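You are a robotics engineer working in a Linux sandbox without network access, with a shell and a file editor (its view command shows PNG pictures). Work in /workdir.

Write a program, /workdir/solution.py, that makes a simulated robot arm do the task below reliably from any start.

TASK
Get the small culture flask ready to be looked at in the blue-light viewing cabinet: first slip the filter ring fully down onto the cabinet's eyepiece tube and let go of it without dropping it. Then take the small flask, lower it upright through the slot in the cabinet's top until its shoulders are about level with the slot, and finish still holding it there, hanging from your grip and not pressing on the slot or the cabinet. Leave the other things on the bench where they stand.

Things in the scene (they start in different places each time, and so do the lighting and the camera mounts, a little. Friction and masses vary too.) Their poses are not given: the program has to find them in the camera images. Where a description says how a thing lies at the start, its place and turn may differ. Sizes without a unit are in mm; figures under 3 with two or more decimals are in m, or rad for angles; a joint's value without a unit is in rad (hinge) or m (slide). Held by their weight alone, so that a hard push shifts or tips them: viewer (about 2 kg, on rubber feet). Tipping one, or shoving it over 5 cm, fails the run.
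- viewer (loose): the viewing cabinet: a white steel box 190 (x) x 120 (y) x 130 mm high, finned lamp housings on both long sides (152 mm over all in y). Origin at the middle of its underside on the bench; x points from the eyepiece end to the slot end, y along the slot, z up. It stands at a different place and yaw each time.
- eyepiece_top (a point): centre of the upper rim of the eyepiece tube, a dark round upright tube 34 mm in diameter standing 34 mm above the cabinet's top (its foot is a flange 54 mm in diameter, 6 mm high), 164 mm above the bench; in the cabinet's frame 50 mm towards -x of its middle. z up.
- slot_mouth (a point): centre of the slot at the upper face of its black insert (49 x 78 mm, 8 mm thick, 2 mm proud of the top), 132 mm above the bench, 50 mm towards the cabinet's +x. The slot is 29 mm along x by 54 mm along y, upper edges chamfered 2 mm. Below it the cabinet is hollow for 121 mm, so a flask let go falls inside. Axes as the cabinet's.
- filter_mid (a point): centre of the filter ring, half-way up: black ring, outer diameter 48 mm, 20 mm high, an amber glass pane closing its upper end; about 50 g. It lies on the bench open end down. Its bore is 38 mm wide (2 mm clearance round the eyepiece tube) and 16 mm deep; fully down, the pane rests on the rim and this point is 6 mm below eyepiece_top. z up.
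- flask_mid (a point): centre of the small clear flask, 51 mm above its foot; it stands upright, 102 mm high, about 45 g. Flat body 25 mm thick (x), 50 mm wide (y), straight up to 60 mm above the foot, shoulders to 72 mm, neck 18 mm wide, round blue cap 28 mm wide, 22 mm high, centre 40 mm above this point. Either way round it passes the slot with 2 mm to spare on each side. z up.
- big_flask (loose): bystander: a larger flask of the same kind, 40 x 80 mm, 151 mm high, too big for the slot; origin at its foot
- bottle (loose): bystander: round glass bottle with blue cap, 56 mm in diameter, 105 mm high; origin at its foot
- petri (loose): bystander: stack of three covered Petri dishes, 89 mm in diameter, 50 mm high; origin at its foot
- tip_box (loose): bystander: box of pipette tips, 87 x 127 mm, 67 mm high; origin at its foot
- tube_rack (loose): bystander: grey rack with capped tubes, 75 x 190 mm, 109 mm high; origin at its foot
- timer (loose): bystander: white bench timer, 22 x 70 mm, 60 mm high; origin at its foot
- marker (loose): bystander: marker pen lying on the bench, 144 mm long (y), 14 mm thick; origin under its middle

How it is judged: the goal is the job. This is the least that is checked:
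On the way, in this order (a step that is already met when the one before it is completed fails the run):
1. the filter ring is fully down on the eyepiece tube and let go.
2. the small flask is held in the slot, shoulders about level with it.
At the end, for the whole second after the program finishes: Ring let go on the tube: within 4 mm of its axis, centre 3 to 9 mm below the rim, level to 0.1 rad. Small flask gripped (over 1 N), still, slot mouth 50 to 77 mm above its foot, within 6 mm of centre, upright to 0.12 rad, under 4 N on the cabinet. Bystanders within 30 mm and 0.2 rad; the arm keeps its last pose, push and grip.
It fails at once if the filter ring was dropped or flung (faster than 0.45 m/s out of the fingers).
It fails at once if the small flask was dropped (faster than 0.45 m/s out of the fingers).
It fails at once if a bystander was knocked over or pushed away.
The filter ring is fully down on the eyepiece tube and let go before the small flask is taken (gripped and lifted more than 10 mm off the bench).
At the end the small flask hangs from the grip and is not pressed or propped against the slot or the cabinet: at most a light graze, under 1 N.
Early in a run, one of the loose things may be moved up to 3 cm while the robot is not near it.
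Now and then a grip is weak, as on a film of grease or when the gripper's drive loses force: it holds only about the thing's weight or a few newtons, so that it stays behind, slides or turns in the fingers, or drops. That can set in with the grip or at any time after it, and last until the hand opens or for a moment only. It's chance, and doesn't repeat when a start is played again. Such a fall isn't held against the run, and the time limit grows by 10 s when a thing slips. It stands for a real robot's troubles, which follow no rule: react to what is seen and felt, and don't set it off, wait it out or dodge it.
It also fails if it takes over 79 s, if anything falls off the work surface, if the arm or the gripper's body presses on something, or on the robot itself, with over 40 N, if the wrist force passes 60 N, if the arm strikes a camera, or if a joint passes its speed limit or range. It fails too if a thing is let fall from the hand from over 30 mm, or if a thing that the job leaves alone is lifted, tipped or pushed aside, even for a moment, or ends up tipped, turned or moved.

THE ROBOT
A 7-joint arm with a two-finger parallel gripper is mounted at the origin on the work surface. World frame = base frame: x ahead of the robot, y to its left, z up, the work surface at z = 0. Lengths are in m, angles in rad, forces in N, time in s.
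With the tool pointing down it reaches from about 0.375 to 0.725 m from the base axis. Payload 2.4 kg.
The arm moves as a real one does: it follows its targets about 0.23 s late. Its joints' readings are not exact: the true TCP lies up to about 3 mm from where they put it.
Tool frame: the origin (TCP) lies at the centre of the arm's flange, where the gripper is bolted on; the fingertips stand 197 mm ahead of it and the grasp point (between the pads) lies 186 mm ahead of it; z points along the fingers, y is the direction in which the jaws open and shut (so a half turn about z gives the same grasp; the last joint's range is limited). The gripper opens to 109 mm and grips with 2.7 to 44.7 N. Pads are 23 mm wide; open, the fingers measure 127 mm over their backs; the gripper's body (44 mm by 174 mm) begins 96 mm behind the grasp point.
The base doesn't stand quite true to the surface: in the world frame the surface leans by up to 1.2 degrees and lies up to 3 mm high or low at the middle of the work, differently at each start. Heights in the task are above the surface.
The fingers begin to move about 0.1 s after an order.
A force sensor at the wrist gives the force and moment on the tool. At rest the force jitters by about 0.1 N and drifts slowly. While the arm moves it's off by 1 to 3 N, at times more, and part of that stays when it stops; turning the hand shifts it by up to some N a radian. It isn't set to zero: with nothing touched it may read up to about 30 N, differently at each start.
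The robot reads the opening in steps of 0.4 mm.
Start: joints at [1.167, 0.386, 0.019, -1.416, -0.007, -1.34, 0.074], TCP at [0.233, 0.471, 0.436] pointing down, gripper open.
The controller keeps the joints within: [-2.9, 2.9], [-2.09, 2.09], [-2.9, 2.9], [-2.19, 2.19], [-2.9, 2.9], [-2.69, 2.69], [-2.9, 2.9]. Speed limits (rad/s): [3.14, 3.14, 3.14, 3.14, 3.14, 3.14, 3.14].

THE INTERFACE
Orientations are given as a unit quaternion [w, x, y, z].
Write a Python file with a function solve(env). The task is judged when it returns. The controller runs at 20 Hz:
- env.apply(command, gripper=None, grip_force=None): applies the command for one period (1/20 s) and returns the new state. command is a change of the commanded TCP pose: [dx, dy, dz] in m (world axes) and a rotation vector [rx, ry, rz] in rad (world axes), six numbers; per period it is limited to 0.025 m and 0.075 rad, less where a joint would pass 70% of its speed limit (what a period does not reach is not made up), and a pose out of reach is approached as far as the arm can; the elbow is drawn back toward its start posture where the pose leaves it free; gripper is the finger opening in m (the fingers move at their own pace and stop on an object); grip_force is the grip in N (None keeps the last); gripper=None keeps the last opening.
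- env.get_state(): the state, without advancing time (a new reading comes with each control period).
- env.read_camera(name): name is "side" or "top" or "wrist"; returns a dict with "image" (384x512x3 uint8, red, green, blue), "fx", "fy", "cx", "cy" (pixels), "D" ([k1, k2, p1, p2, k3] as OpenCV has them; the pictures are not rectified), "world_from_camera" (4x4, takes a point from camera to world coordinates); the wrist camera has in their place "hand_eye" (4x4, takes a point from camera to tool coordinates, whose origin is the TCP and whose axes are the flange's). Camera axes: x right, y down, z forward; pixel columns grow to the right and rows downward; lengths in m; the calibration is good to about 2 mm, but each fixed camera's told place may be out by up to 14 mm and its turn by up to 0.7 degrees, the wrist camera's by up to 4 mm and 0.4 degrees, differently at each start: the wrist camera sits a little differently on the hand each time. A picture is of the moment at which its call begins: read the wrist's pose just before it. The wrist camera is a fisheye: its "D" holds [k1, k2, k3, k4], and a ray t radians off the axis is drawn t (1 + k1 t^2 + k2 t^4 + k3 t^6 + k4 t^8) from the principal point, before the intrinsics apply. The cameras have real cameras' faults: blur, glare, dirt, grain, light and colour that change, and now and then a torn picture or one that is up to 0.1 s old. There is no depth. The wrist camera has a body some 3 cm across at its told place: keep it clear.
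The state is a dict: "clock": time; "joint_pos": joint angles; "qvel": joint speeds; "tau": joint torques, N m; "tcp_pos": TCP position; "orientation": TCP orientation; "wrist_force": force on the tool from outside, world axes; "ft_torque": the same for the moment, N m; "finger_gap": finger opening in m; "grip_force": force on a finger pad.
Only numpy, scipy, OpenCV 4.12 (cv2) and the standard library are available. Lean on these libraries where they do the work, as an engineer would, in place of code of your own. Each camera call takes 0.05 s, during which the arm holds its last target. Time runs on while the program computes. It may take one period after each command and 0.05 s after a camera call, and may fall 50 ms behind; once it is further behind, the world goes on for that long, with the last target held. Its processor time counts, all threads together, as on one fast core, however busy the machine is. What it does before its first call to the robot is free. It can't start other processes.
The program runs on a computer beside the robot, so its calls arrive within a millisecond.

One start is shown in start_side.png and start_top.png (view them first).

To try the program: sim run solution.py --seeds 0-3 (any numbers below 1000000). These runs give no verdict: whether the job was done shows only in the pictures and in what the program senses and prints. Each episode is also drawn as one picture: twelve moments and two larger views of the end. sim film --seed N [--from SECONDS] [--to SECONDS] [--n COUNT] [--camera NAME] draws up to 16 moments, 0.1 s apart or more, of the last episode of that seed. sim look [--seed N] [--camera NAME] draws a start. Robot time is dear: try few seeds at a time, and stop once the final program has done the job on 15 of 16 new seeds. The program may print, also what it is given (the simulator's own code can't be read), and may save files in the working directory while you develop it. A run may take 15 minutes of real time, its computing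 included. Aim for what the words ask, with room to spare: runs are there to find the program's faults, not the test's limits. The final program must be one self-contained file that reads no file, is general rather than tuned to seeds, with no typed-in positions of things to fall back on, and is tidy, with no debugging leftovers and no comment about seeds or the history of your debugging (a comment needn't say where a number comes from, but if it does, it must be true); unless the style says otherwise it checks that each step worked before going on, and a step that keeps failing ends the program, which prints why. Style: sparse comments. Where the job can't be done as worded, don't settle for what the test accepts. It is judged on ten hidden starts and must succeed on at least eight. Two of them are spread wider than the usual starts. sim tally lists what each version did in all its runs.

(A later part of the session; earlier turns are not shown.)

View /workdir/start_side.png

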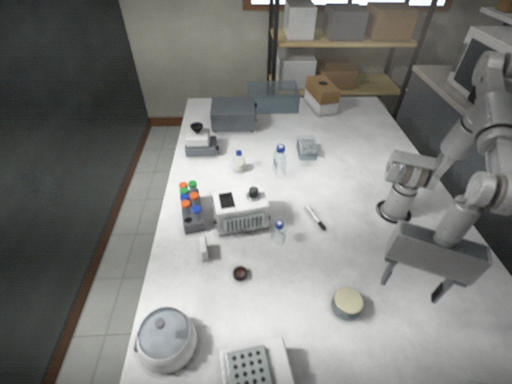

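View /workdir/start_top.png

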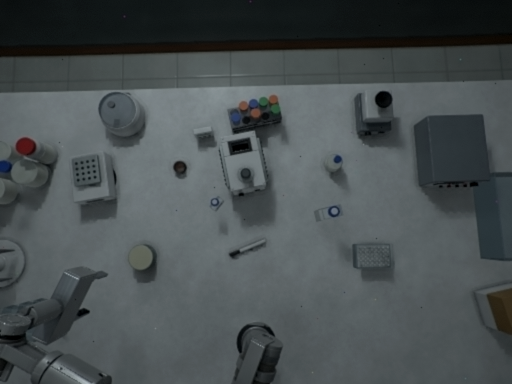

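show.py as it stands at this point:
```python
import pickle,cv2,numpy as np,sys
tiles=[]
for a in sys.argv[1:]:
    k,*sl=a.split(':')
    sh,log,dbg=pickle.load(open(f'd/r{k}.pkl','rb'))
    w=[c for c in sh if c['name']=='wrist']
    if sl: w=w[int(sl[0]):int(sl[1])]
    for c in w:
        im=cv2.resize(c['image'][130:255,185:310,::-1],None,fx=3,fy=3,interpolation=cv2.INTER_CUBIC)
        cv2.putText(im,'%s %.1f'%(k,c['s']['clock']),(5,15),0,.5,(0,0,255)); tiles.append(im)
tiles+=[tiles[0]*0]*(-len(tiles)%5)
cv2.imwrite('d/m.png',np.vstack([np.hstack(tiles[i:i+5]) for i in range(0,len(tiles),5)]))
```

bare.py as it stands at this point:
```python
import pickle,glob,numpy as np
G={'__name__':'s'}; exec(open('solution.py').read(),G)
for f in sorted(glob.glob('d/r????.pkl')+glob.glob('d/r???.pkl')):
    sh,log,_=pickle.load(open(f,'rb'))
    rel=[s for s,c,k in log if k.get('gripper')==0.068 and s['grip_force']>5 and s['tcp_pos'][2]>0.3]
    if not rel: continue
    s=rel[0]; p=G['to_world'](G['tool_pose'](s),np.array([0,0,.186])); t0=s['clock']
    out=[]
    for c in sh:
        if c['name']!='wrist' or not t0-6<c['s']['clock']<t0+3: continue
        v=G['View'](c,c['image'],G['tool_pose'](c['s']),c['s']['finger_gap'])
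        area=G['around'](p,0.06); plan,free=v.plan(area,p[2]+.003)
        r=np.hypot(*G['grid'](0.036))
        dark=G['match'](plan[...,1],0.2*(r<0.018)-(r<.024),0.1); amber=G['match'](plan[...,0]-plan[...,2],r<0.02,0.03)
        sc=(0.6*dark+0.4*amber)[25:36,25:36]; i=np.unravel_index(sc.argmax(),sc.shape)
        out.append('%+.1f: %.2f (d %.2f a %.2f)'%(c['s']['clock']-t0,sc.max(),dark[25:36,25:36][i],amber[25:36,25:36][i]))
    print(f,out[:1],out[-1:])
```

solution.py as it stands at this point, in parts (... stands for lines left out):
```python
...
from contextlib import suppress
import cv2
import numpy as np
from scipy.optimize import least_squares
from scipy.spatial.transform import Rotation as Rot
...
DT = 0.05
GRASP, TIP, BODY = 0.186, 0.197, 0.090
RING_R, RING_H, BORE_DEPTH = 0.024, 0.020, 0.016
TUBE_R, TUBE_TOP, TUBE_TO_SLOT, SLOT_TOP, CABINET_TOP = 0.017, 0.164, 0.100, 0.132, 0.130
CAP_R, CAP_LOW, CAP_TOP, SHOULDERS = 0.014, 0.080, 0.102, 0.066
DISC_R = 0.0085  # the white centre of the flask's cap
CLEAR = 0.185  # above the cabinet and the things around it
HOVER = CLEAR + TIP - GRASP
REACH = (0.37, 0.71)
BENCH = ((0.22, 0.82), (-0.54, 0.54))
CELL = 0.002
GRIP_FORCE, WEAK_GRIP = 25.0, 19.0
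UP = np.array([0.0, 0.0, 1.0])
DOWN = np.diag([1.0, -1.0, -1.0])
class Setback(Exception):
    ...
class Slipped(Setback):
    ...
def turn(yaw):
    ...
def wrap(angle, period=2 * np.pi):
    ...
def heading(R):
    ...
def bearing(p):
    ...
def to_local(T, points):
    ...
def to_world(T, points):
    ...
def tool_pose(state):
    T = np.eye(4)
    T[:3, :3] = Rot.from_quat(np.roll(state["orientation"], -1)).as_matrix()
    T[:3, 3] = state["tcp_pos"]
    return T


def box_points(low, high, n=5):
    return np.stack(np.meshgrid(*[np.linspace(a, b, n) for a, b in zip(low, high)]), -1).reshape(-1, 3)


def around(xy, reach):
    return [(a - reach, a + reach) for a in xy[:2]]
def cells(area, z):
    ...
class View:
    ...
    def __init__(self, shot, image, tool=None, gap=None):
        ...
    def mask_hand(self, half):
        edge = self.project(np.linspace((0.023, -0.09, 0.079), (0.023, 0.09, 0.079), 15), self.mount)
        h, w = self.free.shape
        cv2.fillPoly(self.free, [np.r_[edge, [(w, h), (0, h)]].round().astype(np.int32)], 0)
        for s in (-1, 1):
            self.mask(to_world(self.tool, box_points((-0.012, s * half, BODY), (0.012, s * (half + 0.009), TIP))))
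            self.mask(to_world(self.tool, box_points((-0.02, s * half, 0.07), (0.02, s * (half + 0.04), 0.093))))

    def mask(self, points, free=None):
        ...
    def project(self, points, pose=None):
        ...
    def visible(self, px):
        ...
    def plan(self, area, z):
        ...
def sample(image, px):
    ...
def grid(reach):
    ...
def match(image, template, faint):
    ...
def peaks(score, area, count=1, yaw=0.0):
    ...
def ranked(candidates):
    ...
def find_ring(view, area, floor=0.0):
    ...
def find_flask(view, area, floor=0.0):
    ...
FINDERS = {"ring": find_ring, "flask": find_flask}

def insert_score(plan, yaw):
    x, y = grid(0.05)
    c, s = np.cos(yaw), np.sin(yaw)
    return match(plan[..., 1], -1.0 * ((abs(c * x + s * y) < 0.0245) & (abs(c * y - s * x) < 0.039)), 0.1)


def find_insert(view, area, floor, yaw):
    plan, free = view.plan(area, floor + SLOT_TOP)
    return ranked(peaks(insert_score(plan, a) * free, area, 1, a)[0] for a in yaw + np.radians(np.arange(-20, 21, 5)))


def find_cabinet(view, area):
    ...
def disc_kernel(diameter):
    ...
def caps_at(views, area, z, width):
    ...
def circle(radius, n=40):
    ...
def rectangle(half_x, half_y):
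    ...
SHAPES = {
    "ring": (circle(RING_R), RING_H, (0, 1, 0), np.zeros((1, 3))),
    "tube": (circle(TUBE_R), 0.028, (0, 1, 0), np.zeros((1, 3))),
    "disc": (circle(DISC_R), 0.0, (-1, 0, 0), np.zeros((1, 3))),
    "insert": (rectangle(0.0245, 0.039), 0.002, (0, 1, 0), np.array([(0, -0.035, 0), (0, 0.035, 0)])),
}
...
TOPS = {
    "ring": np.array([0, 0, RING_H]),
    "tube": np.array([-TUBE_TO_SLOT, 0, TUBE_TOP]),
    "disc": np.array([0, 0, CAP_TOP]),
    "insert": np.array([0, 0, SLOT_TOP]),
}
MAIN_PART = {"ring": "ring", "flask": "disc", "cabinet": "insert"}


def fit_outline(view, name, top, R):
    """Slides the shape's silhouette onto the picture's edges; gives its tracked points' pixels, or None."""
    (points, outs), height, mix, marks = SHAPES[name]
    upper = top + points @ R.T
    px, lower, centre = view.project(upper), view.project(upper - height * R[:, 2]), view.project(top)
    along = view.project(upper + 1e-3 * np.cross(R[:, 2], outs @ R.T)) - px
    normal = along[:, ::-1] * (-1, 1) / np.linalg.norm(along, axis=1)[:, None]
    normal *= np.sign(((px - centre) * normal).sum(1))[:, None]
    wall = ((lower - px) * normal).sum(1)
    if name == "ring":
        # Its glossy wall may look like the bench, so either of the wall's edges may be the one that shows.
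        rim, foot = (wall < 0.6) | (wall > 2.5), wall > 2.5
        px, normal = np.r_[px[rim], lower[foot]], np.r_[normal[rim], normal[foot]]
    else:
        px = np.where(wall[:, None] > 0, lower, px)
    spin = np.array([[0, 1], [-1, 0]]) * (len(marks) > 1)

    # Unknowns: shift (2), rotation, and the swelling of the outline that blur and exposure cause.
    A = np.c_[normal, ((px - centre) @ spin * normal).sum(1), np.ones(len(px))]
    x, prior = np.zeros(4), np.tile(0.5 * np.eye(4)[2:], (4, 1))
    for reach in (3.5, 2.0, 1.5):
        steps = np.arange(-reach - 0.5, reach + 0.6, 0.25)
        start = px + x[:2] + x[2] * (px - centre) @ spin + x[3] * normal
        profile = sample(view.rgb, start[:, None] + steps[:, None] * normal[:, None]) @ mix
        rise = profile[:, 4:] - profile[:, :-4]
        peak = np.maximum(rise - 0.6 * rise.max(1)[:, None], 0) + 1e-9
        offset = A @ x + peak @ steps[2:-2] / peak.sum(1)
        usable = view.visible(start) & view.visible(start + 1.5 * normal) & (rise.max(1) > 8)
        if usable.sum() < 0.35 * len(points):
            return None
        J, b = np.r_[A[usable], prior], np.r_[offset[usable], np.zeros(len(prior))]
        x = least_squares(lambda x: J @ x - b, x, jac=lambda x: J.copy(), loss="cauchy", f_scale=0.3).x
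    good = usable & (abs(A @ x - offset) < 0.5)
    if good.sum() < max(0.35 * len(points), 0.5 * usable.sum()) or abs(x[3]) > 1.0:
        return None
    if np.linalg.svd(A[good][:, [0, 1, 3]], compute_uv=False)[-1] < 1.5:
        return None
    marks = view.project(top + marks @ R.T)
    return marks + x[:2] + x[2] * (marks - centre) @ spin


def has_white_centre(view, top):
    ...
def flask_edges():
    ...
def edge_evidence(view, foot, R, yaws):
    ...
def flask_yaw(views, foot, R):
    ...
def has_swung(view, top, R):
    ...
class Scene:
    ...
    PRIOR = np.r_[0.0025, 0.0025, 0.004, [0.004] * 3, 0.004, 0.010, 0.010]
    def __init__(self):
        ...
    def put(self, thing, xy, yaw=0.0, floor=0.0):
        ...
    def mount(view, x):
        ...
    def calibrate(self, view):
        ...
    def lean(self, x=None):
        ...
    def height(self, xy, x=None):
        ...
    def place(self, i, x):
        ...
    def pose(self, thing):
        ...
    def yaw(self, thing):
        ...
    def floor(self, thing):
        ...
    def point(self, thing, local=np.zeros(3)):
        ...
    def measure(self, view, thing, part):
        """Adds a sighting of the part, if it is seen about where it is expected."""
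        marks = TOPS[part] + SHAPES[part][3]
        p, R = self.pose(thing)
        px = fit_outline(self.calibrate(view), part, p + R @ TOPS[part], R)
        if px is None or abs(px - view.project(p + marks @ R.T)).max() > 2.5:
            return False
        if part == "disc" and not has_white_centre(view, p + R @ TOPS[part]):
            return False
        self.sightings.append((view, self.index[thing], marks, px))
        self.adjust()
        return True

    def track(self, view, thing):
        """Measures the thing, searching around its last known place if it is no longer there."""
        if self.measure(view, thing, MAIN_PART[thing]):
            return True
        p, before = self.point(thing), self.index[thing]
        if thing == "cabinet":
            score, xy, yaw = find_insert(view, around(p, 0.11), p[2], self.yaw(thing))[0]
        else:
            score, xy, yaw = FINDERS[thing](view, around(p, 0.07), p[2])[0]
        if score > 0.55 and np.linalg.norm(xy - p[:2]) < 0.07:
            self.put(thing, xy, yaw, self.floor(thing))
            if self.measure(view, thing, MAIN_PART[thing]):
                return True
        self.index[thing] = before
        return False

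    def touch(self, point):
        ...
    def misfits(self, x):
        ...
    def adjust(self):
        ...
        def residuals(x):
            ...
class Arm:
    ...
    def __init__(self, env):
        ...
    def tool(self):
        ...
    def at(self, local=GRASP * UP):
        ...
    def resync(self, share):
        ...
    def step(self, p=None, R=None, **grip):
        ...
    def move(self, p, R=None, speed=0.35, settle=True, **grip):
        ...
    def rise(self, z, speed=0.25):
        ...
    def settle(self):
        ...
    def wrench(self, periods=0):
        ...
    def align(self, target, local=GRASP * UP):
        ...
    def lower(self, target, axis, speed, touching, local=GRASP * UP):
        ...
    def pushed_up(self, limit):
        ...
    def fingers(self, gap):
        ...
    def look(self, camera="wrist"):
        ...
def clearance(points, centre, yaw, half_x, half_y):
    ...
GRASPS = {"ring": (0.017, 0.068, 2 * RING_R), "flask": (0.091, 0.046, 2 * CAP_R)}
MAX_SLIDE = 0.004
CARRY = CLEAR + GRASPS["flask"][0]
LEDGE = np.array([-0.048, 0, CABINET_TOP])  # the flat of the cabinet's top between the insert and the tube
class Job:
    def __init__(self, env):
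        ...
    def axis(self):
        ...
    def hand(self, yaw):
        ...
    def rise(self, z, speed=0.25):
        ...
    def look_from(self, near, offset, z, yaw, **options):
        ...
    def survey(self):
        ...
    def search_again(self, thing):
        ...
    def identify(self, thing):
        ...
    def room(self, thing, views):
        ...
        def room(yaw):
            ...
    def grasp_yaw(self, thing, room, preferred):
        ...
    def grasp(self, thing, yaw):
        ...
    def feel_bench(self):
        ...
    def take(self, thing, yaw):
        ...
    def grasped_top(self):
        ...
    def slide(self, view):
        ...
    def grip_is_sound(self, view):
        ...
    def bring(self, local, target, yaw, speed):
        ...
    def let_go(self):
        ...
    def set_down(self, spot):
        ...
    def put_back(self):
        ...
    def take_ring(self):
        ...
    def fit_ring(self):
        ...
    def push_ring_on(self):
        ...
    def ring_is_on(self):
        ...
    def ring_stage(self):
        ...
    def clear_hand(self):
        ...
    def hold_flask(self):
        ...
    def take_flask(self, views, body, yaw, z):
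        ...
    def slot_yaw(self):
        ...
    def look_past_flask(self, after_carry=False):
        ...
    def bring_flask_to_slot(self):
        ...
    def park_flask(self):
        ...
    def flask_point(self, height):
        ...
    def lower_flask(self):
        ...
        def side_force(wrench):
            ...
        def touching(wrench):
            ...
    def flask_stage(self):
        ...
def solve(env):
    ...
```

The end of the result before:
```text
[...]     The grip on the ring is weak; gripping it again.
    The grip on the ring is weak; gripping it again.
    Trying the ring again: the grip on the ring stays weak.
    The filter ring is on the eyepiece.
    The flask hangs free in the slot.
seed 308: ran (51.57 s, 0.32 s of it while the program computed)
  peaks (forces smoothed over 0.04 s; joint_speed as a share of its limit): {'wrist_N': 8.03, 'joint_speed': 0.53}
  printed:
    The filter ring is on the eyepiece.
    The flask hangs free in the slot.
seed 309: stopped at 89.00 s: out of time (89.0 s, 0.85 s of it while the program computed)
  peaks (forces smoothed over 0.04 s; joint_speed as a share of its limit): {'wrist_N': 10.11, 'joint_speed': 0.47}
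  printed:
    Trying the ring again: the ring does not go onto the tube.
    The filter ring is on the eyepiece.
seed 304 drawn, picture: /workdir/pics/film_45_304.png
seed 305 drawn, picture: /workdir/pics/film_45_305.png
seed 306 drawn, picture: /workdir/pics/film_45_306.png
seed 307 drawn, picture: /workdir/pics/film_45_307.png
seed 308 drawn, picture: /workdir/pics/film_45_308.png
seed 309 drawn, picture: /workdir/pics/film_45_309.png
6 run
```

```bash
cd /workdir && sim film --seed 309 --from 8 --to 60 --n 16 --camera wrist; sim film --seed 307 --from 9 --to 42 --n 16 --camera wrist
```

```text
picture: /workdir/pics/part_4_309.png
picture: /workdir/pics/part_5_307.png
```

View /workdir/pics/part_4_309.png

View /workdir/pics/part_5_307.png

```bash
cd /workdir && sim run dev.py --seeds 307,309 2>&1 | cut -c1-200
```

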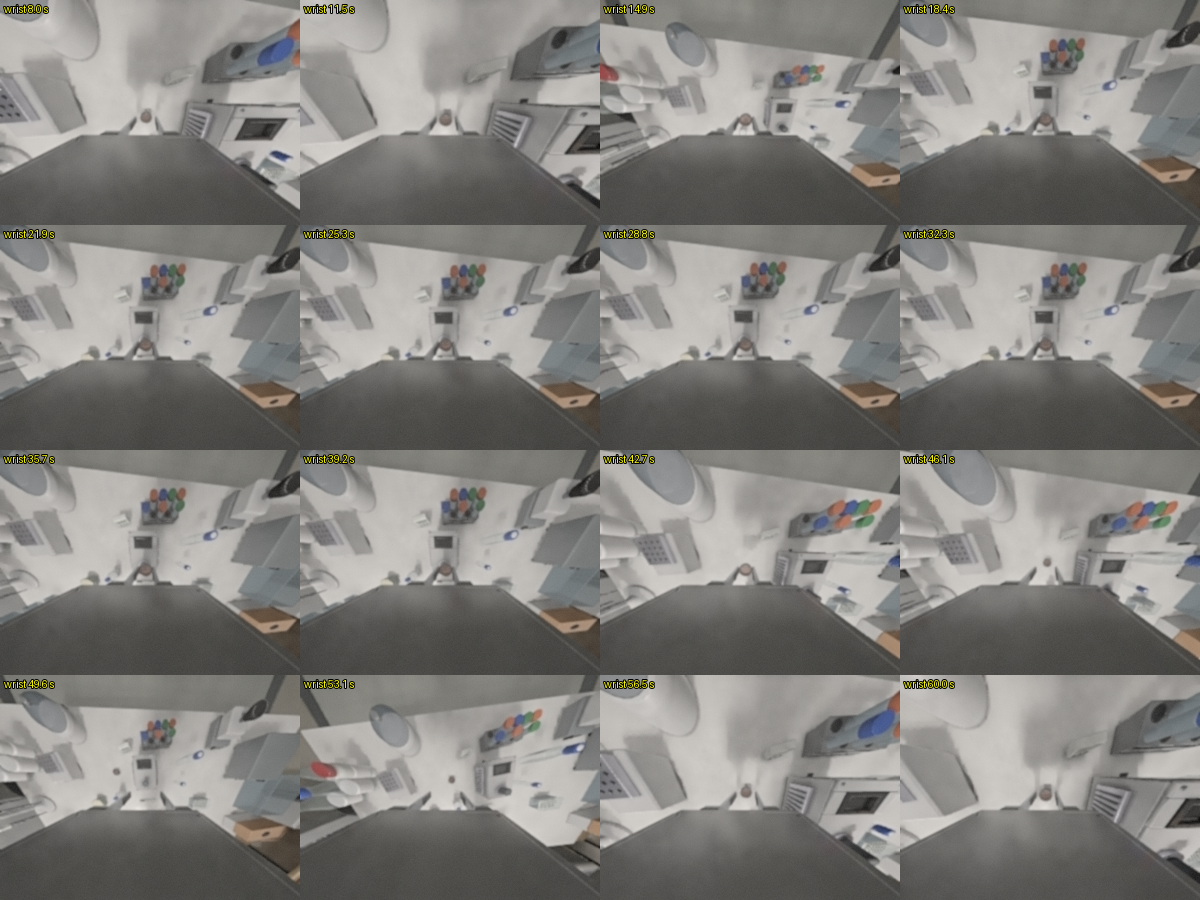

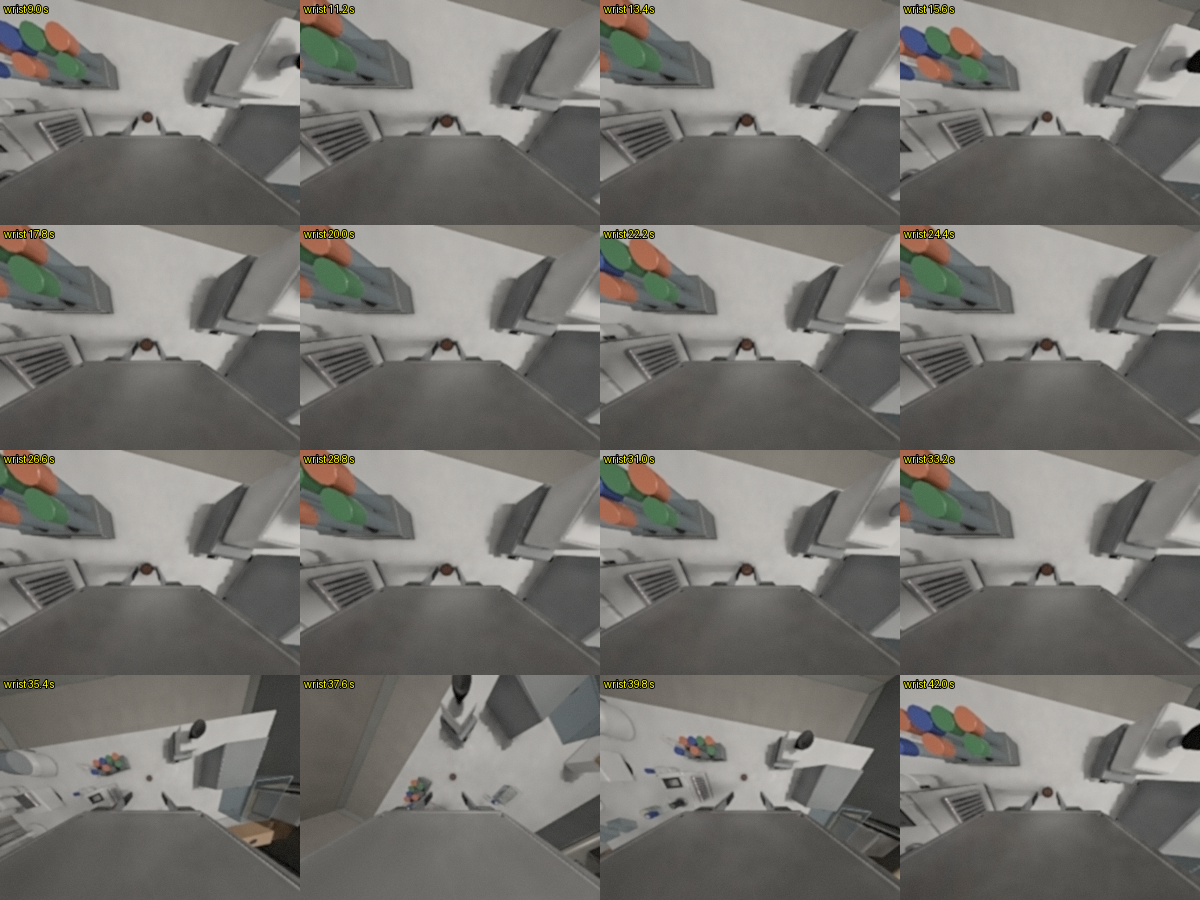

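```text
seed 307: ran (52.49 s, 0.84 s of it while the program computed)
  peaks (forces smoothed over 0.04 s; joint_speed as a share of its limit): {'wrist_N': 7.31, 'joint_speed': 0.5}
  printed:
    4.3 search ring 0.9 [ 0.656 -0.244] [ 0.02 -0.03]
    6.1 room 0.058 0.17 0.17
    7.3 room 0.08 0.17 0.17
    11.0 bench [0.009 0.015 0.774]
    13.3 gap 0.048112 24.997210333763178
    14.4 grip 0 [  0.619   0.    182.205] [ 0.    -0.305 -0.927] 25.0
    18.1 dropped 4 5 0.9707774996778653
    18.1 grip 0 [  0.619   0.    182.205] [ 0.    -0.127 -1.433] 25.0
    19.5 search cabinet 0.95 [0.596 0.072] [ 0.    -0.014]
    19.5 dropped 2 5 0.6026639766825781
    19.5 grip 0 [  1.19    0.    182.165] [ 0.     0.472 -0.679] 25.0
    22.4 ring depth [-0.234  0.003  9.518]
    24.6 on tube 0.85 [-2.  0.] [-1.59  -5.09  -1.713 -1.535  0.183  2.698 -1.649 -1.409  3.706]
    26.5 search flask 0.85 [ 0.374 -0.296] [ 0.    -0.024]
    28.2 room 0.257 -1.72 -1.72
    37.9 gap 0.027548 24.980219900608063
    39.1 grip 0 [  0.16    0.    174.858] [ 0.    -0.277 -0.367] 25.0
    39.2 first body -98.49980728800247 [82.3, 80.5, 81.5, 80.8, 83.3, 80.5, 80.3]
    39.3 body 81.25043487713246
    43.3 grip 0 [  0.16    0.    174.858] [ 0.    -0.121 -0.49 ] 25.0
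    43.3 pitch [57. 66. 70. 71. 76. 81. 80. 73. 68. 64. 63. 66. 73.]
    45.2 grip 0 [  0.146   0.    175.04 ] [ 0.    -0.056 -0.549] 25.0
    47.9 lower False [-0.502 -0.093 -0.073] [ 0.005 -0.005 -0.   ] 0.14 0.002
    48.1 grip 0 [  0.149  -0.    175.078] [ 0.    -0.058 -0.525] 25.0
    50.7 lower False [-0.372 -0.07  -0.184] [-0.004 -0.012 -0.   ] -0.14 -0.002
    50.9 grip 0 [  0.149  -0.    175.078] [ 0.    -0.084 -0.532] 25.0
    50.9 done
    REC 2300
seed 309: ran (50.75 s, 1.0 s of it while the program computed)
  peaks (forces smoothed over 0.04 s; joint_speed as a share of its limit): {'wrist_N': 8.98, 'joint_speed': 0.47}
  printed:
    3.0 search ring 0.92 [0.588 0.244] [-0.014  0.014]
    4.8 search cabinet 0.94 [0.626 0.004] [-0.016  0.016]
    4.8 search cabinet 0.6 [0.735 0.021] [0.108 0.018]
    4.8 not seen cabinet
    4.9 room 0.08 0.08 0.08
    6.5 dropped 2 5 0.9807222435536573
    6.5 room 0.079 0.08 0.08
    9.9 bench [0.074 0.018 6.574]
    12.1 gap 0.047724 24.998658074291598
    13.2 grip 0 [  0.7    -0.    182.221] [ 0.     0.002 -0.105] 25.0
    16.7 grip 0 [  0.742  -0.    181.925] [ 0.     0.008 -0.408] 25.0
    18.1 search cabinet 0.94 [0.62  0.016] [0.    0.014]
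    18.1 grip 0 [  0.767  -0.    181.927] [0.    0.23  0.128] 25.0
    21.6 ring depth [ 0.091 -0.24  19.877]
    23.9 on tube 0.81 [ 4. -0.] [-2.184 -0.701 -4.966 -3.152  0.041 -1.288  5.154  1.306  0.528]
    25.9 search flask 0.85 [ 0.508 -0.236] [-0.016  0.006]
    27.7 room 0.095 -0.32 -0.32
    37.5 gap 0.027548 24.999906420707703
    38.6 grip 0 [  0.621  -0.    174.517] [ 0.    -0.124 -0.096] 25.0
    38.7 first body -18.250061080148193 [-17.0, -17.5, -17.0, -17.8, -15.8, -16.8, -15.5]
    38.8 body -16.504445880823212
    41.8 grip 0 [  0.621  -0.    174.517] [ 0.    -0.151 -0.002] 25.0
    41.8 pitch [45. 54. 60. 66. 72. 74. 71. 65. 59. 57. 58. 61. 64.]
    43.8 grip 0 [  0.626  -0.    174.618] [ 0.    -0.193 -0.009] 25.0
    46.3 lower False [ 0.    -0.007 -0.161] [-0.01   0.012  0.   ] -0.07 -0.002
    46.4 grip 0 [  0.624  -0.    174.444] [ 0.    -0.202 -0.006] 25.0
    49.0 lower False [-0.116 -0.026 -0.175] [-0.008  0.007 -0.   ] -0.03 0.0
    49.2 grip 0 [  0.624  -0.    174.444] [ 0.    -0.186 -0.092] 25.0
    49.2 done
    REC 9196
seed 307 drawn, picture: /workdir/pics/film_47_307.png
seed 309 drawn, picture: /workdir/pics/film_47_309.png
2 run
```

```bash
cd /workdir && python3 show.py 9196:0:10 2300:2:7 && python3 - <<'E'
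import cv2,numpy as np
im=cv2.imread('pics/part_4_309.png')
t=[cv2.resize(im[r*225+70:r*225+140,c*300+110:c*300+180],None,fx=6,fy=6,interpolation=cv2.INTER_CUBIC) for r,c in [(0,2),(0,3),(1,0),(1,1),(1,2),(1,3),(2,0),(2,2)]]
cv2.imwrite('d/m2.png',np.vstack([np.hstack(t[:4]),np.hstack(t[4:])]))
E
sed -n '/def put_back/,/near_cabinet and not/p' work.py
```

View /workdir/d/m.png

View /workdir/d/m2.png

```text
    def put_back(self):
        spot = to_world(self.taken_at, GRASP * UP)
        height = CLEAR + GRASPS[self.held][0]
        self.rise(height, 0.12)
        self.arm.move(np.r_[spot[:2], self.arm.p[2]], self.taken_at[:3, :3], 0.25, settle=False)
        self.set_down(spot)

    # The ring

    def take_ring(self):
        arm, scene = self.arm, self.scene
        views = self.identify("ring")
        near_cabinet = np.linalg.norm(scene.point("ring") - scene.point("cabinet")) < 0.3
        if near_cabinet and not sum(scene.track(view, "cabinet") for view in views):
```

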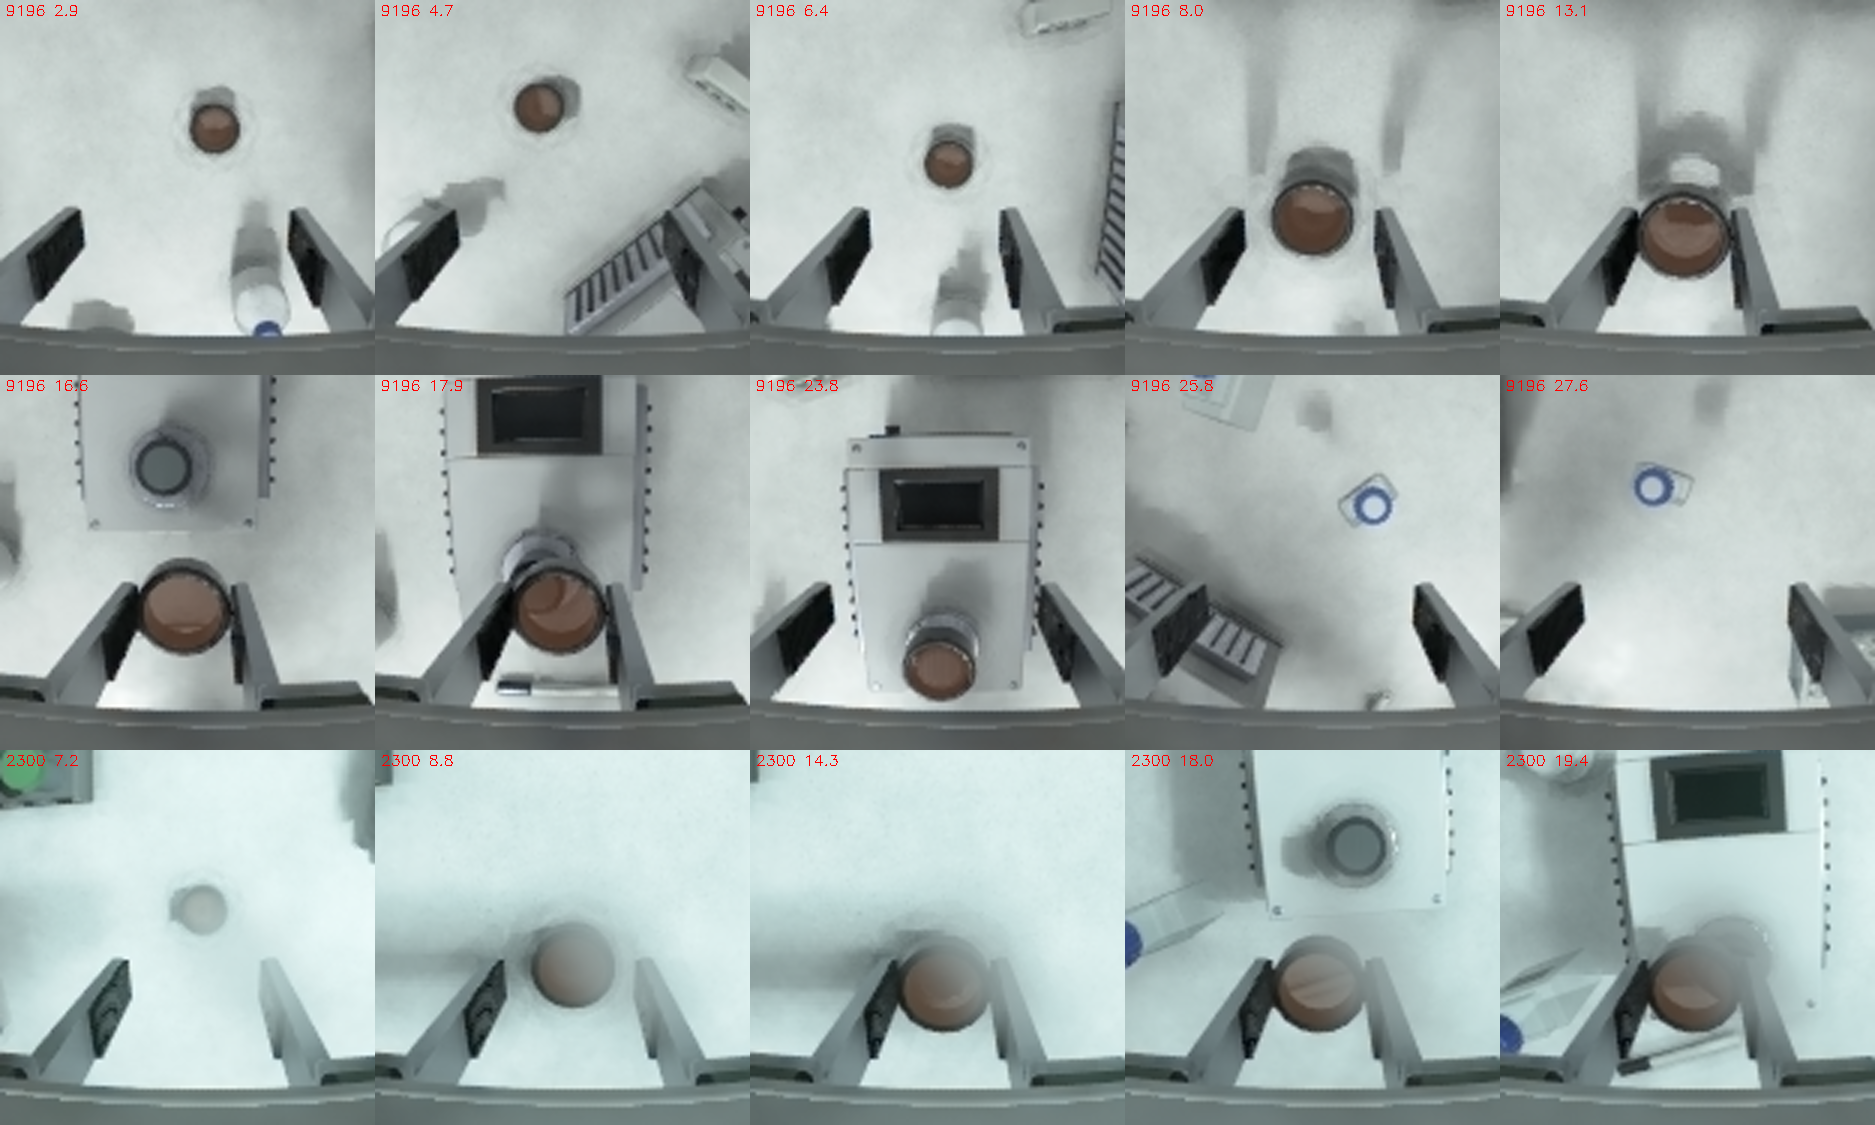

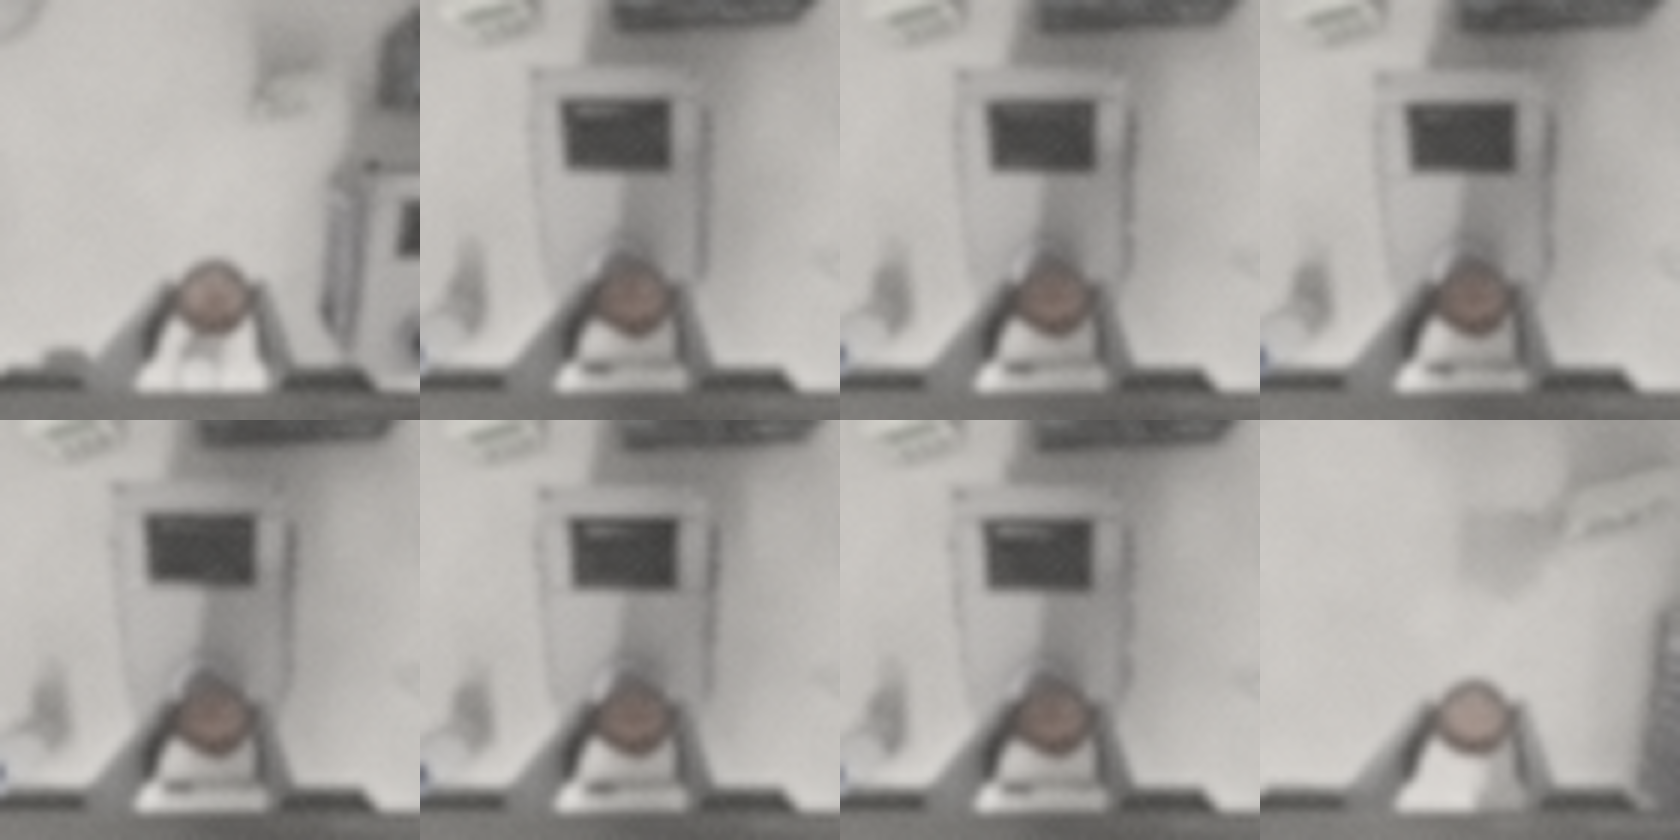

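```bash
cd /workdir && cp work.py work_v1.py && cp solution.py solution_v1.py && python3 - <<'E'
s=open('work.py').read()
def rep(a,b):
    global s
    assert s.count(a)==1,a
    s=s.replace(a,b)
rep('''        usable = view.visible(start) & view.visible(start + 1.5 * normal) & (rise.max(1) > 8)
''','''        contrast = rise.max(1) * (view.visible(start) & view.visible(start + 1.5 * normal))
        # Within the insert the slot's own edges are far fainter than the outline, and must not be taken for it.
        usable = contrast > max(8, 0.45 * np.percentile(contrast, 80) * (name == "insert"))
''')
open('work.py','w').write(s)
E
cat > falsefit.py <<'E'
import pickle,glob,numpy as np
Gs=[]
for n in ('work_v1.py','work.py'):
    G={'__name__':'s'}; exec(open(n).read(),G); Gs.append(G)
tot=np.zeros((2,4),int); diffs=[]
for f in sorted(glob.glob('d/r????.pkl')+glob.glob('d/r???.pkl')):
    sh,log,_=pickle.load(open(f,'rb'))
    s=log[-1][0]; T=G['tool_pose'](s); p=G['to_world'](T,np.array([0,0,.186])); 
    if not .14<p[2]<.175: continue
    row=np.zeros((2,4),int)
    for c in sh:
        if c['name']!='wrist': continue
        Tc=G['tool_pose'](c['s']); q=G['to_world'](Tc,np.array([0,0,.186]))
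        if np.linalg.norm((q-p)[:2])>.2 or q[2]<.18 or c['s']['finger_gap']<.04: continue
        v=G['View'](c,c['image'],Tc,c['s']['finger_gap']); z=p[2]-.025
        sc,xy,yaw=G['find_insert'](v,G['around'](p,.04),z-.132,G['heading'](T))[0]
        if sc<.8: continue
        R=G['turn'](yaw); top=np.r_[xy,z]
        ref=Gs[0]['fit_outline'](v,'insert',top,R)
        if ref is None: continue
        for k,g in enumerate(Gs):
            r=g['fit_outline'](v,'insert',top,R); row[k,0]+=1; row[k,1]+=r is not None
            if k and r is not None: diffs.append(abs(r-ref).max())
            for dx,dy in [(0,y) for y in (-16,-13,-10,-7,7,10,13,16)]+[(x,y) for x in (-10,10) for y in (-12,0,12)]:
                t=top+R@(dx*1e-3,dy*1e-3,0); r=g['fit_outline'](v,'insert',t,R); row[k,2]+=1
                if r is not None and abs(r-v.project(t+g['SHAPES']['insert'][3]@R.T)).max()<2.5 and abs(r-ref).max()>1: row[k,3]+=1
    tot+=row; print(f,row.tolist())
print('views, fitted, trials, false:',tot.tolist(),np.percentile(diffs,[50,95,100]))
E
python3 falsefit.py
```

```text
d/r1212.pkl [[3, 3, 42, 22], [3, 3, 42, 1]]
d/r1989.pkl [[0, 0, 0, 0], [0, 0, 0, 0]]
d/r2300.pkl [[0, 0, 0, 0], [0, 0, 0, 0]]
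d/r2601.pkl [[3, 3, 42, 13], [3, 3, 42, 1]]
d/r2806.pkl [[1, 1, 14, 2], [1, 1, 14, 0]]
d/r3025.pkl [[1, 1, 14, 7], [1, 1, 14, 5]]
d/r3472.pkl [[0, 0, 0, 0], [0, 0, 0, 0]]
d/r3905.pkl [[0, 0, 0, 0], [0, 0, 0, 0]]
d/r441.pkl [[4, 4, 56, 17], [4, 4, 56, 3]]
d/r4734.pkl [[0, 0, 0, 0], [0, 0, 0, 0]]
d/r4749.pkl [[5, 5, 70, 22], [5, 5, 70, 0]]
d/r4990.pkl [[2, 2, 28, 8], [2, 2, 28, 7]]
d/r5087.pkl [[2, 2, 28, 13], [2, 2, 28, 0]]
d/r6501.pkl [[2, 2, 28, 10], [2, 2, 28, 2]]
d/r6733.pkl [[1, 1, 14, 5], [1, 1, 14, 1]]
d/r6808.pkl [[0, 0, 0, 0], [0, 0, 0, 0]]
d/r6811.pkl [[2, 2, 28, 14], [2, 2, 28, 0]]
d/r6961.pkl [[0, 0, 0, 0], [0, 0, 0, 0]]
d/r7197.pkl [[7, 7, 98, 36], [7, 7, 98, 6]]
d/r8074.pkl [[0, 0, 0, 0], [0, 0, 0, 0]]
d/r9179.pkl [[5, 5, 70, 26], [5, 5, 70, 3]]
d/r9196.pkl [[0, 0, 0, 0], [0, 0, 0, 0]]
d/r9453.pkl [[0, 0, 0, 0], [0, 0, 0, 0]]
views, fitted, trials, false: [[38, 38, 532, 195], [38, 38, 532, 29]] [0.         0.0144665  1.37608972]
```

```bash
cd /workdir && python3 - <<'E'
s=open('work.py').read()
s=s.replace("    marks = view.project(top + marks @ R.T)\n    return marks +","    globals()['LAST']=(good.sum()/(view.visible(start) & view.visible(start + 1.5 * normal)).sum(),good.sum())\n    marks = view.project(top + marks @ R.T)\n    return marks +")
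open('work_t.py','w').write(s)
E
cat > falsefit2.py <<'E'
import pickle,glob,numpy as np
np.set_printoptions(precision=2,suppress=True,linewidth=200)
G={'__name__':'s'}; exec(open('work_t.py').read(),G)
true=[];false=[];held=[]
for f in sorted(glob.glob('d/r????.pkl')+glob.glob('d/r???.pkl')):
    sh,log,_=pickle.load(open(f,'rb'))
    s=log[-1][0]; T=G['tool_pose'](s); p=G['to_world'](T,np.array([0,0,.186])); 
    if not .14<p[2]<.175: continue
    for c in sh:
        if c['name']!='wrist': continue
        Tc=G['tool_pose'](c['s']); q=G['to_world'](Tc,np.array([0,0,.186]))
        if np.linalg.norm((q-p)[:2])>.2 or q[2]<.18 : continue
        v=G['View'](c,c['image'],Tc,c['s']['finger_gap']); z=p[2]-.025
        best=max((G['find_insert'](v,G['around'](p,.04),z-.132,G['heading'](T)+a)[0] for a in (-1.4,-.7,0,.7,1.4)),key=lambda c:c[0])
        sc,xy,yaw=best
        if sc<.7: continue
        R=G['turn'](yaw); top=np.r_[xy,z]
        hd=c['s']['finger_gap']<.035
        if hd: v.mask(G['to_world'](Tc,np.array([0,0,.175])+G['box_points']((-.015,-.027,0),(.015,.027,.102),2)))
        ref=G['fit_outline'](v,'insert',top,R)
        if ref is None: continue
        (held if hd else true).append(G['LAST'][0])
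        for dx,dy in [(0,y) for y in (-16,-13,-10,-7,7,10,13,16)]+[(x,y) for x in (-10,10) for y in (-12,0,12)]:
            t=top+R@(dx*1e-3,dy*1e-3,0); r=G['fit_outline'](v,'insert',t,R)
            if r is not None and abs(r-v.project(t+G['SHAPES']['insert'][3]@R.T)).max()<2.5 and abs(r-ref).max()>1: false.append((G['LAST'][0],abs(r-ref).max(),hd))
print('true',np.sort(true));print('held',np.sort(held));f=np.array(sorted(false));print(f[f[:,2]==0][:,:2].T);print(f[f[:,2]==1][:,:2].T)
E
python3 falsefit2.py
```

```text
true [0.8  0.8  0.8  0.8  0.8  0.8  0.8  0.8  0.8  0.8  0.8  0.8  0.8  0.8  0.8  0.8  0.8  0.82 0.82 0.87 0.88 0.88 0.88 0.92 0.92 0.93 0.93 0.95 0.95 0.97 0.98 1.   1.   1.   1.   1.   1.   1.   1.
 1.   1.   1.   1.   1.   1.   1.   1.   1.   1.   1.   1.   1.   1.   1.   1.   1.   1.   1.   1.   1.   1.   1.   1.   1.   1.   1.   1.   1.   1.   1.   1.   1.   1.   1.   1.   1.   1.   1.
 1.   1.   1.   1.   1.   1.   1.   1.  ]
held [0.87 0.98 1.   1.   1.   1.   1.   1.   1.   1.   1.   1.   1.   1.   1.   1.   1.   1.   1.   1.   1.   1.   1.   1.   1.  ]
[[ 0.35  0.37  0.37  0.38  0.38  0.4   0.42  0.42  0.43  0.43  0.43  0.45  0.45  0.45  0.45  0.47  0.47  0.47  0.47  0.47  0.48  0.5   0.5   0.5   0.52  0.52  0.52  0.52  0.52  0.53  0.53  0.53
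   0.53  0.53  0.55  0.55  0.55  0.57  0.57  0.57  0.57  0.57  0.57  0.57  0.57  0.6   0.6   0.6   0.6   0.6   0.6   0.6   0.62  0.62  0.62  0.62  0.62  0.62  0.63  0.63  0.65  0.68  0.68  0.68
   0.7   0.8   0.8   0.8   0.8   0.8   0.8   0.8   0.8 ]
 [ 8.84  6.78  7.31  5.62  6.16  5.37  5.14  5.45  5.02  5.15  6.33  3.85  4.44  5.28  6.02  3.77  4.27  4.92  6.44 12.76  8.93  3.41 11.62 11.98  5.46  6.77 11.24 12.06 12.92  5.38 11.29 11.42
  11.54 12.87  3.97  5.47 12.53  4.2   4.31  4.34  4.39  6.18  6.2  12.27 12.41  7.    7.01  7.01  7.12  7.13 10.74 10.84  5.39  5.45  5.5   5.53  5.54  7.15  6.42  6.44  5.91  4.44  4.48  5.3
   5.32  1.15  1.23  1.28  1.28  1.29  1.33  1.44  1.65]]
[[ 0.53  0.57  0.6   0.62  0.62]
 [10.14  9.9   4.63  4.55  4.56]]
```

```bash
cd /workdir && sed -i 's/0.45 \* np.percentile/0 * np.percentile/' work_t.py && python3 falsefit2.py
```

```text
true [0.52 0.78 0.8  0.8  0.8  0.8  0.8  0.8  0.8  0.8  0.8  0.8  0.8  0.8  0.8  0.8  0.8  0.8  0.82 0.87 0.88 0.88 0.92 0.92 0.92 0.93 0.95 0.95 0.97 1.   1.   1.   1.   1.   1.   1.   1.   1.   1.
 1.   1.   1.   1.   1.   1.   1.   1.   1.   1.   1.   1.   1.   1.   1.   1.   1.   1.   1.   1.   1.   1.   1.   1.   1.   1.   1.   1.   1.   1.   1.   1.   1.   1.   1.   1.   1.   1.   1.
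 1.   1.   1.   1.   1.   1.   1.   1.   1.  ]
held [0.87 0.98 1.   1.   1.   1.   1.   1.   1.   1.   1.   1.   1.   1.   1.   1.   1.   1.   1.   1.   1.   1.   1.   1.   1.  ]
[[ 0.35  0.37  0.37  0.45  0.48  0.5   0.5   0.5   0.5   0.52  0.52  0.52  0.52  0.52  0.52  0.52  0.52  0.53  0.53  0.53  0.53  0.53  0.53  0.53  0.53  0.53  0.53  0.53  0.53  0.55  0.55  0.55
   0.55  0.55  0.55  0.55  0.55  0.55  0.55  0.55  0.57  0.57  0.57  0.57  0.57  0.57  0.57  0.57  0.58  0.58  0.58  0.58  0.58  0.58  0.58  0.58  0.58  0.58  0.58  0.58  0.58  0.58  0.58  0.58
   0.58  0.58  0.6   0.6   0.6   0.6   0.6   0.6   0.6   0.6   0.6   0.6   0.6   0.6   0.6   0.6   0.6   0.62  0.62  0.62  0.62  0.62  0.62  0.62  0.62  0.62  0.62  0.62  0.62  0.62  0.62  0.62
   0.62  0.62  0.62  0.62  0.62  0.62  0.63  0.63  0.63  0.63  0.63  0.63  0.63  0.63  0.63  0.63  0.63  0.63  0.63  0.63  0.63  0.63  0.63  0.63  0.63  0.63  0.63  0.63  0.63  0.63  0.65  0.65
   0.65  0.65  0.65  0.65  0.65  0.65  0.65  0.65  0.65  0.65  0.65  0.65  0.65  0.65  0.65  0.65  0.65  0.65  0.65  0.65  0.65  0.65  0.65  0.65  0.65  0.65  0.65  0.65  0.66  0.66  0.67  0.67
   0.67  0.67  0.67  0.67  0.67  0.67  0.67  0.67  0.67  0.67  0.67  0.67  0.67  0.67  0.67  0.67  0.67  0.67  0.67  0.67  0.67  0.67  0.67  0.67  0.67  0.67  0.67  0.67  0.68  0.68  0.68  0.68
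   0.68  0.68  0.68  0.68  0.68  0.68  0.68  0.68  0.68  0.68  0.68  0.68  0.68  0.68  0.68  0.68  0.68  0.68  0.68  0.68  0.68  0.68  0.68  0.68  0.68  0.68  0.68  0.68  0.68  0.68  0.68  0.68
   0.68  0.68  0.68  0.68  0.68  0.68  0.68  0.68  0.68  0.68  0.68  0.68  0.68  0.68  0.68  0.68  0.68  0.7   0.7   0.7   0.7   0.7   0.7   0.7   0.7   0.7   0.7   0.7   0.7   0.7   0.7   0.7
   0.7   0.7   0.7   0.7   0.7   0.7   0.7   0.7   0.7   0.7   0.7   0.7   0.7   0.7   0.7   0.7   0.7   0.7   0.7   0.7   0.7   0.7   0.7   0.7   0.7   0.7   0.7   0.7   0.7   0.7   0.7   0.7
   0.71  0.71  0.72  0.72  0.72  0.72  0.72  0.72  0.72  0.72  0.72  0.72  0.72  0.72  0.72  0.72  0.72  0.72  0.72  0.72  0.72  0.72  0.72  0.72  0.72  0.72  0.72  0.72  0.72  0.72  0.72  0.72
   0.72  0.72  0.72  0.72  0.73  0.73  0.73  0.73  0.73  0.73  0.73  0.73  0.73  0.73  0.73  0.73  0.73  0.73  0.73  0.73  0.73  0.73  0.73  0.73  0.73  0.73  0.73  0.73  0.73  0.73  0.73  0.73
   0.73  0.73  0.73  0.73  0.73  0.73  0.73  0.73  0.73  0.73  0.73  0.73  0.73  0.73  0.73  0.75  0.75  0.75  0.75  0.75  0.75  0.75  0.75  0.75  0.75  0.75  0.75  0.75  0.77  0.77  0.77  0.77
   0.77  0.77  0.77  0.77  0.77  0.8   0.8   0.8   0.8   0.8   0.8   0.8   0.8 ]
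 [ 8.87  6.79  7.31  4.57  4.27  5.85  5.91  6.26  6.29  4.82  5.7   5.76  5.88  6.32  6.34  6.34  6.66  3.84  3.89  5.04  5.25  5.47  5.59  5.7   6.39  6.43  6.83  6.85  6.85  4.77  5.4   5.4
   5.53  5.8   5.89  5.96  6.05  6.42  6.61 12.77  3.47  3.86  4.06  5.37  5.77  8.66 11.91 12.65  4.8   4.98  5.02  5.05  5.21  5.41  5.56  5.71  5.94  5.97  6.85  7.3   8.24 11.47 11.74 11.89
  11.97 11.97  3.56  3.94  3.96  4.14  4.28  4.4   4.53  4.66  5.39  6.79  6.8   7.3   7.84  8.61 12.13  3.89  4.47  4.5   5.63  5.85  6.96  7.01  7.02  7.14  7.15  7.22  7.24  7.27  7.4  11.37
  11.46 11.56 11.57 12.27 12.37 12.77  4.    5.55  5.59  6.03  6.14  6.14  6.42  6.9   6.94  6.97  6.99  7.09  7.29  7.3   7.37  7.38  7.42  7.99  8.    8.01 11.83 11.84 11.99 12.22  3.84  3.87
   5.22  5.3   5.34  5.35  5.45  5.46  5.46  5.49  5.51  5.56  5.62  5.84  6.22  6.24  6.25  6.29  6.31  6.58  6.65  6.65  6.66  6.79  6.81  8.01  9.22  9.27 11.81 11.89  3.87  3.96  4.39  4.39
   4.83  4.85  4.93  5.28  5.5   5.52  5.57  5.58  5.69  5.7   5.7   5.71  5.73  5.77  6.16  6.54  6.8   6.82  7.32  7.34  7.35  7.36  7.37  7.43  8.4  11.18 11.32 11.64  3.85  3.95  3.98  4.15
   4.26  4.27  4.31  4.72  4.74  4.92  5.02  5.24  5.28  5.43  5.45  5.49  5.53  5.55  5.67  5.72  5.73  5.75  5.76  6.15  6.17  6.21  6.22  6.23  6.24  6.45  6.47  6.52  6.53  6.53  6.53  6.54
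   6.54  6.55  6.55  6.77  6.78  6.96  6.97  7.02  7.02  7.03  7.03  7.03  7.04  7.42  8.13  8.15 10.26  3.75  3.81  4.12  4.15  4.31  4.34  4.84  5.12  5.13  5.37  5.39  5.4   5.54  5.55  5.55
   5.59  5.6   5.61  5.64  5.71  6.13  6.17  6.24  6.26  6.26  6.28  6.53  6.59  6.76  6.85  6.9   6.96  6.97  6.98  7.    7.01  7.14  7.14  7.21  7.53  7.93  7.94  8.89  8.9   9.04  9.07 11.91
   4.27  4.28  3.65  4.09  4.21  4.22  4.35  4.57  5.35  5.38  5.51  5.53  5.57  5.63  5.64  5.66  5.81  5.88  5.97  5.98  6.26  6.33  6.54  6.56  6.58  6.59  6.94  7.06  7.07  7.12  7.12  7.13
   7.45  7.46 11.66 11.77  4.19  4.27  4.31  4.36  4.55  4.57  4.69  4.69  5.24  5.27  5.32  5.34  5.34  5.35  5.43  5.44  5.44  5.46  5.5   5.53  5.65  5.68  5.95  5.97  5.97  5.97  6.03  6.04
   6.05  6.05  6.07  6.07  6.08  6.19  6.19  6.28  6.28  6.3   6.3   6.87 10.   10.66 10.81  4.88  4.89  5.33  5.51  5.51  5.6   5.62  5.81  5.83  5.84  5.93  5.95 11.18  5.25  5.26  5.26  5.3
   5.31  5.62  5.63  5.65  5.67  1.16  1.23  1.28  1.28  1.33  1.65  5.69  9.46]]
[[ 0.53  0.58  0.58  0.6   0.6   0.62  0.63  0.63  0.63  0.63  0.63  0.63  0.63  0.63  0.63  0.63  0.63  0.65  0.65  0.65  0.65  0.65  0.65  0.65  0.65  0.65  0.65  0.67  0.67  0.67  0.67  0.67
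   0.67  0.67  0.67  0.67  0.67  0.67  0.68  0.68  0.68  0.68  0.68  0.68  0.68  0.68  0.68  0.68  0.68  0.69  0.7   0.7   0.7   0.7   0.7   0.7   0.7   0.7   0.7   0.7   0.7   0.72  0.72  0.72
   0.72  0.72  0.72  0.72  0.72  0.72  0.72  0.73  0.73  0.73  0.73  0.73  0.75  0.75  0.75  0.75  0.75  0.75  0.77  0.77]
 [ 5.05  3.77  5.13  5.3   5.3   4.03  4.28  4.63  4.64  4.95  5.05  5.06  5.32  5.32  5.41  5.42  5.42  4.64  4.9   4.9   4.98  4.98  5.45  5.46  5.46  5.87 10.11  4.81  4.97  5.06  5.07  5.16
   5.17  5.19  5.22  5.43  5.44  5.86  4.41  4.42  4.7   4.92  4.93  5.03  5.5   5.51  5.56  5.76  5.76  4.52  4.39  4.42  4.49  4.54  4.55  4.65  4.67  4.81  4.81  4.94  5.57  4.24  4.25  4.4
   4.4   4.48  4.53  4.7   4.79  4.81  5.6   4.78  5.14  5.14  5.37  5.39  4.36  4.36  4.81  4.82  5.49  5.5   4.93  4.94]]
```

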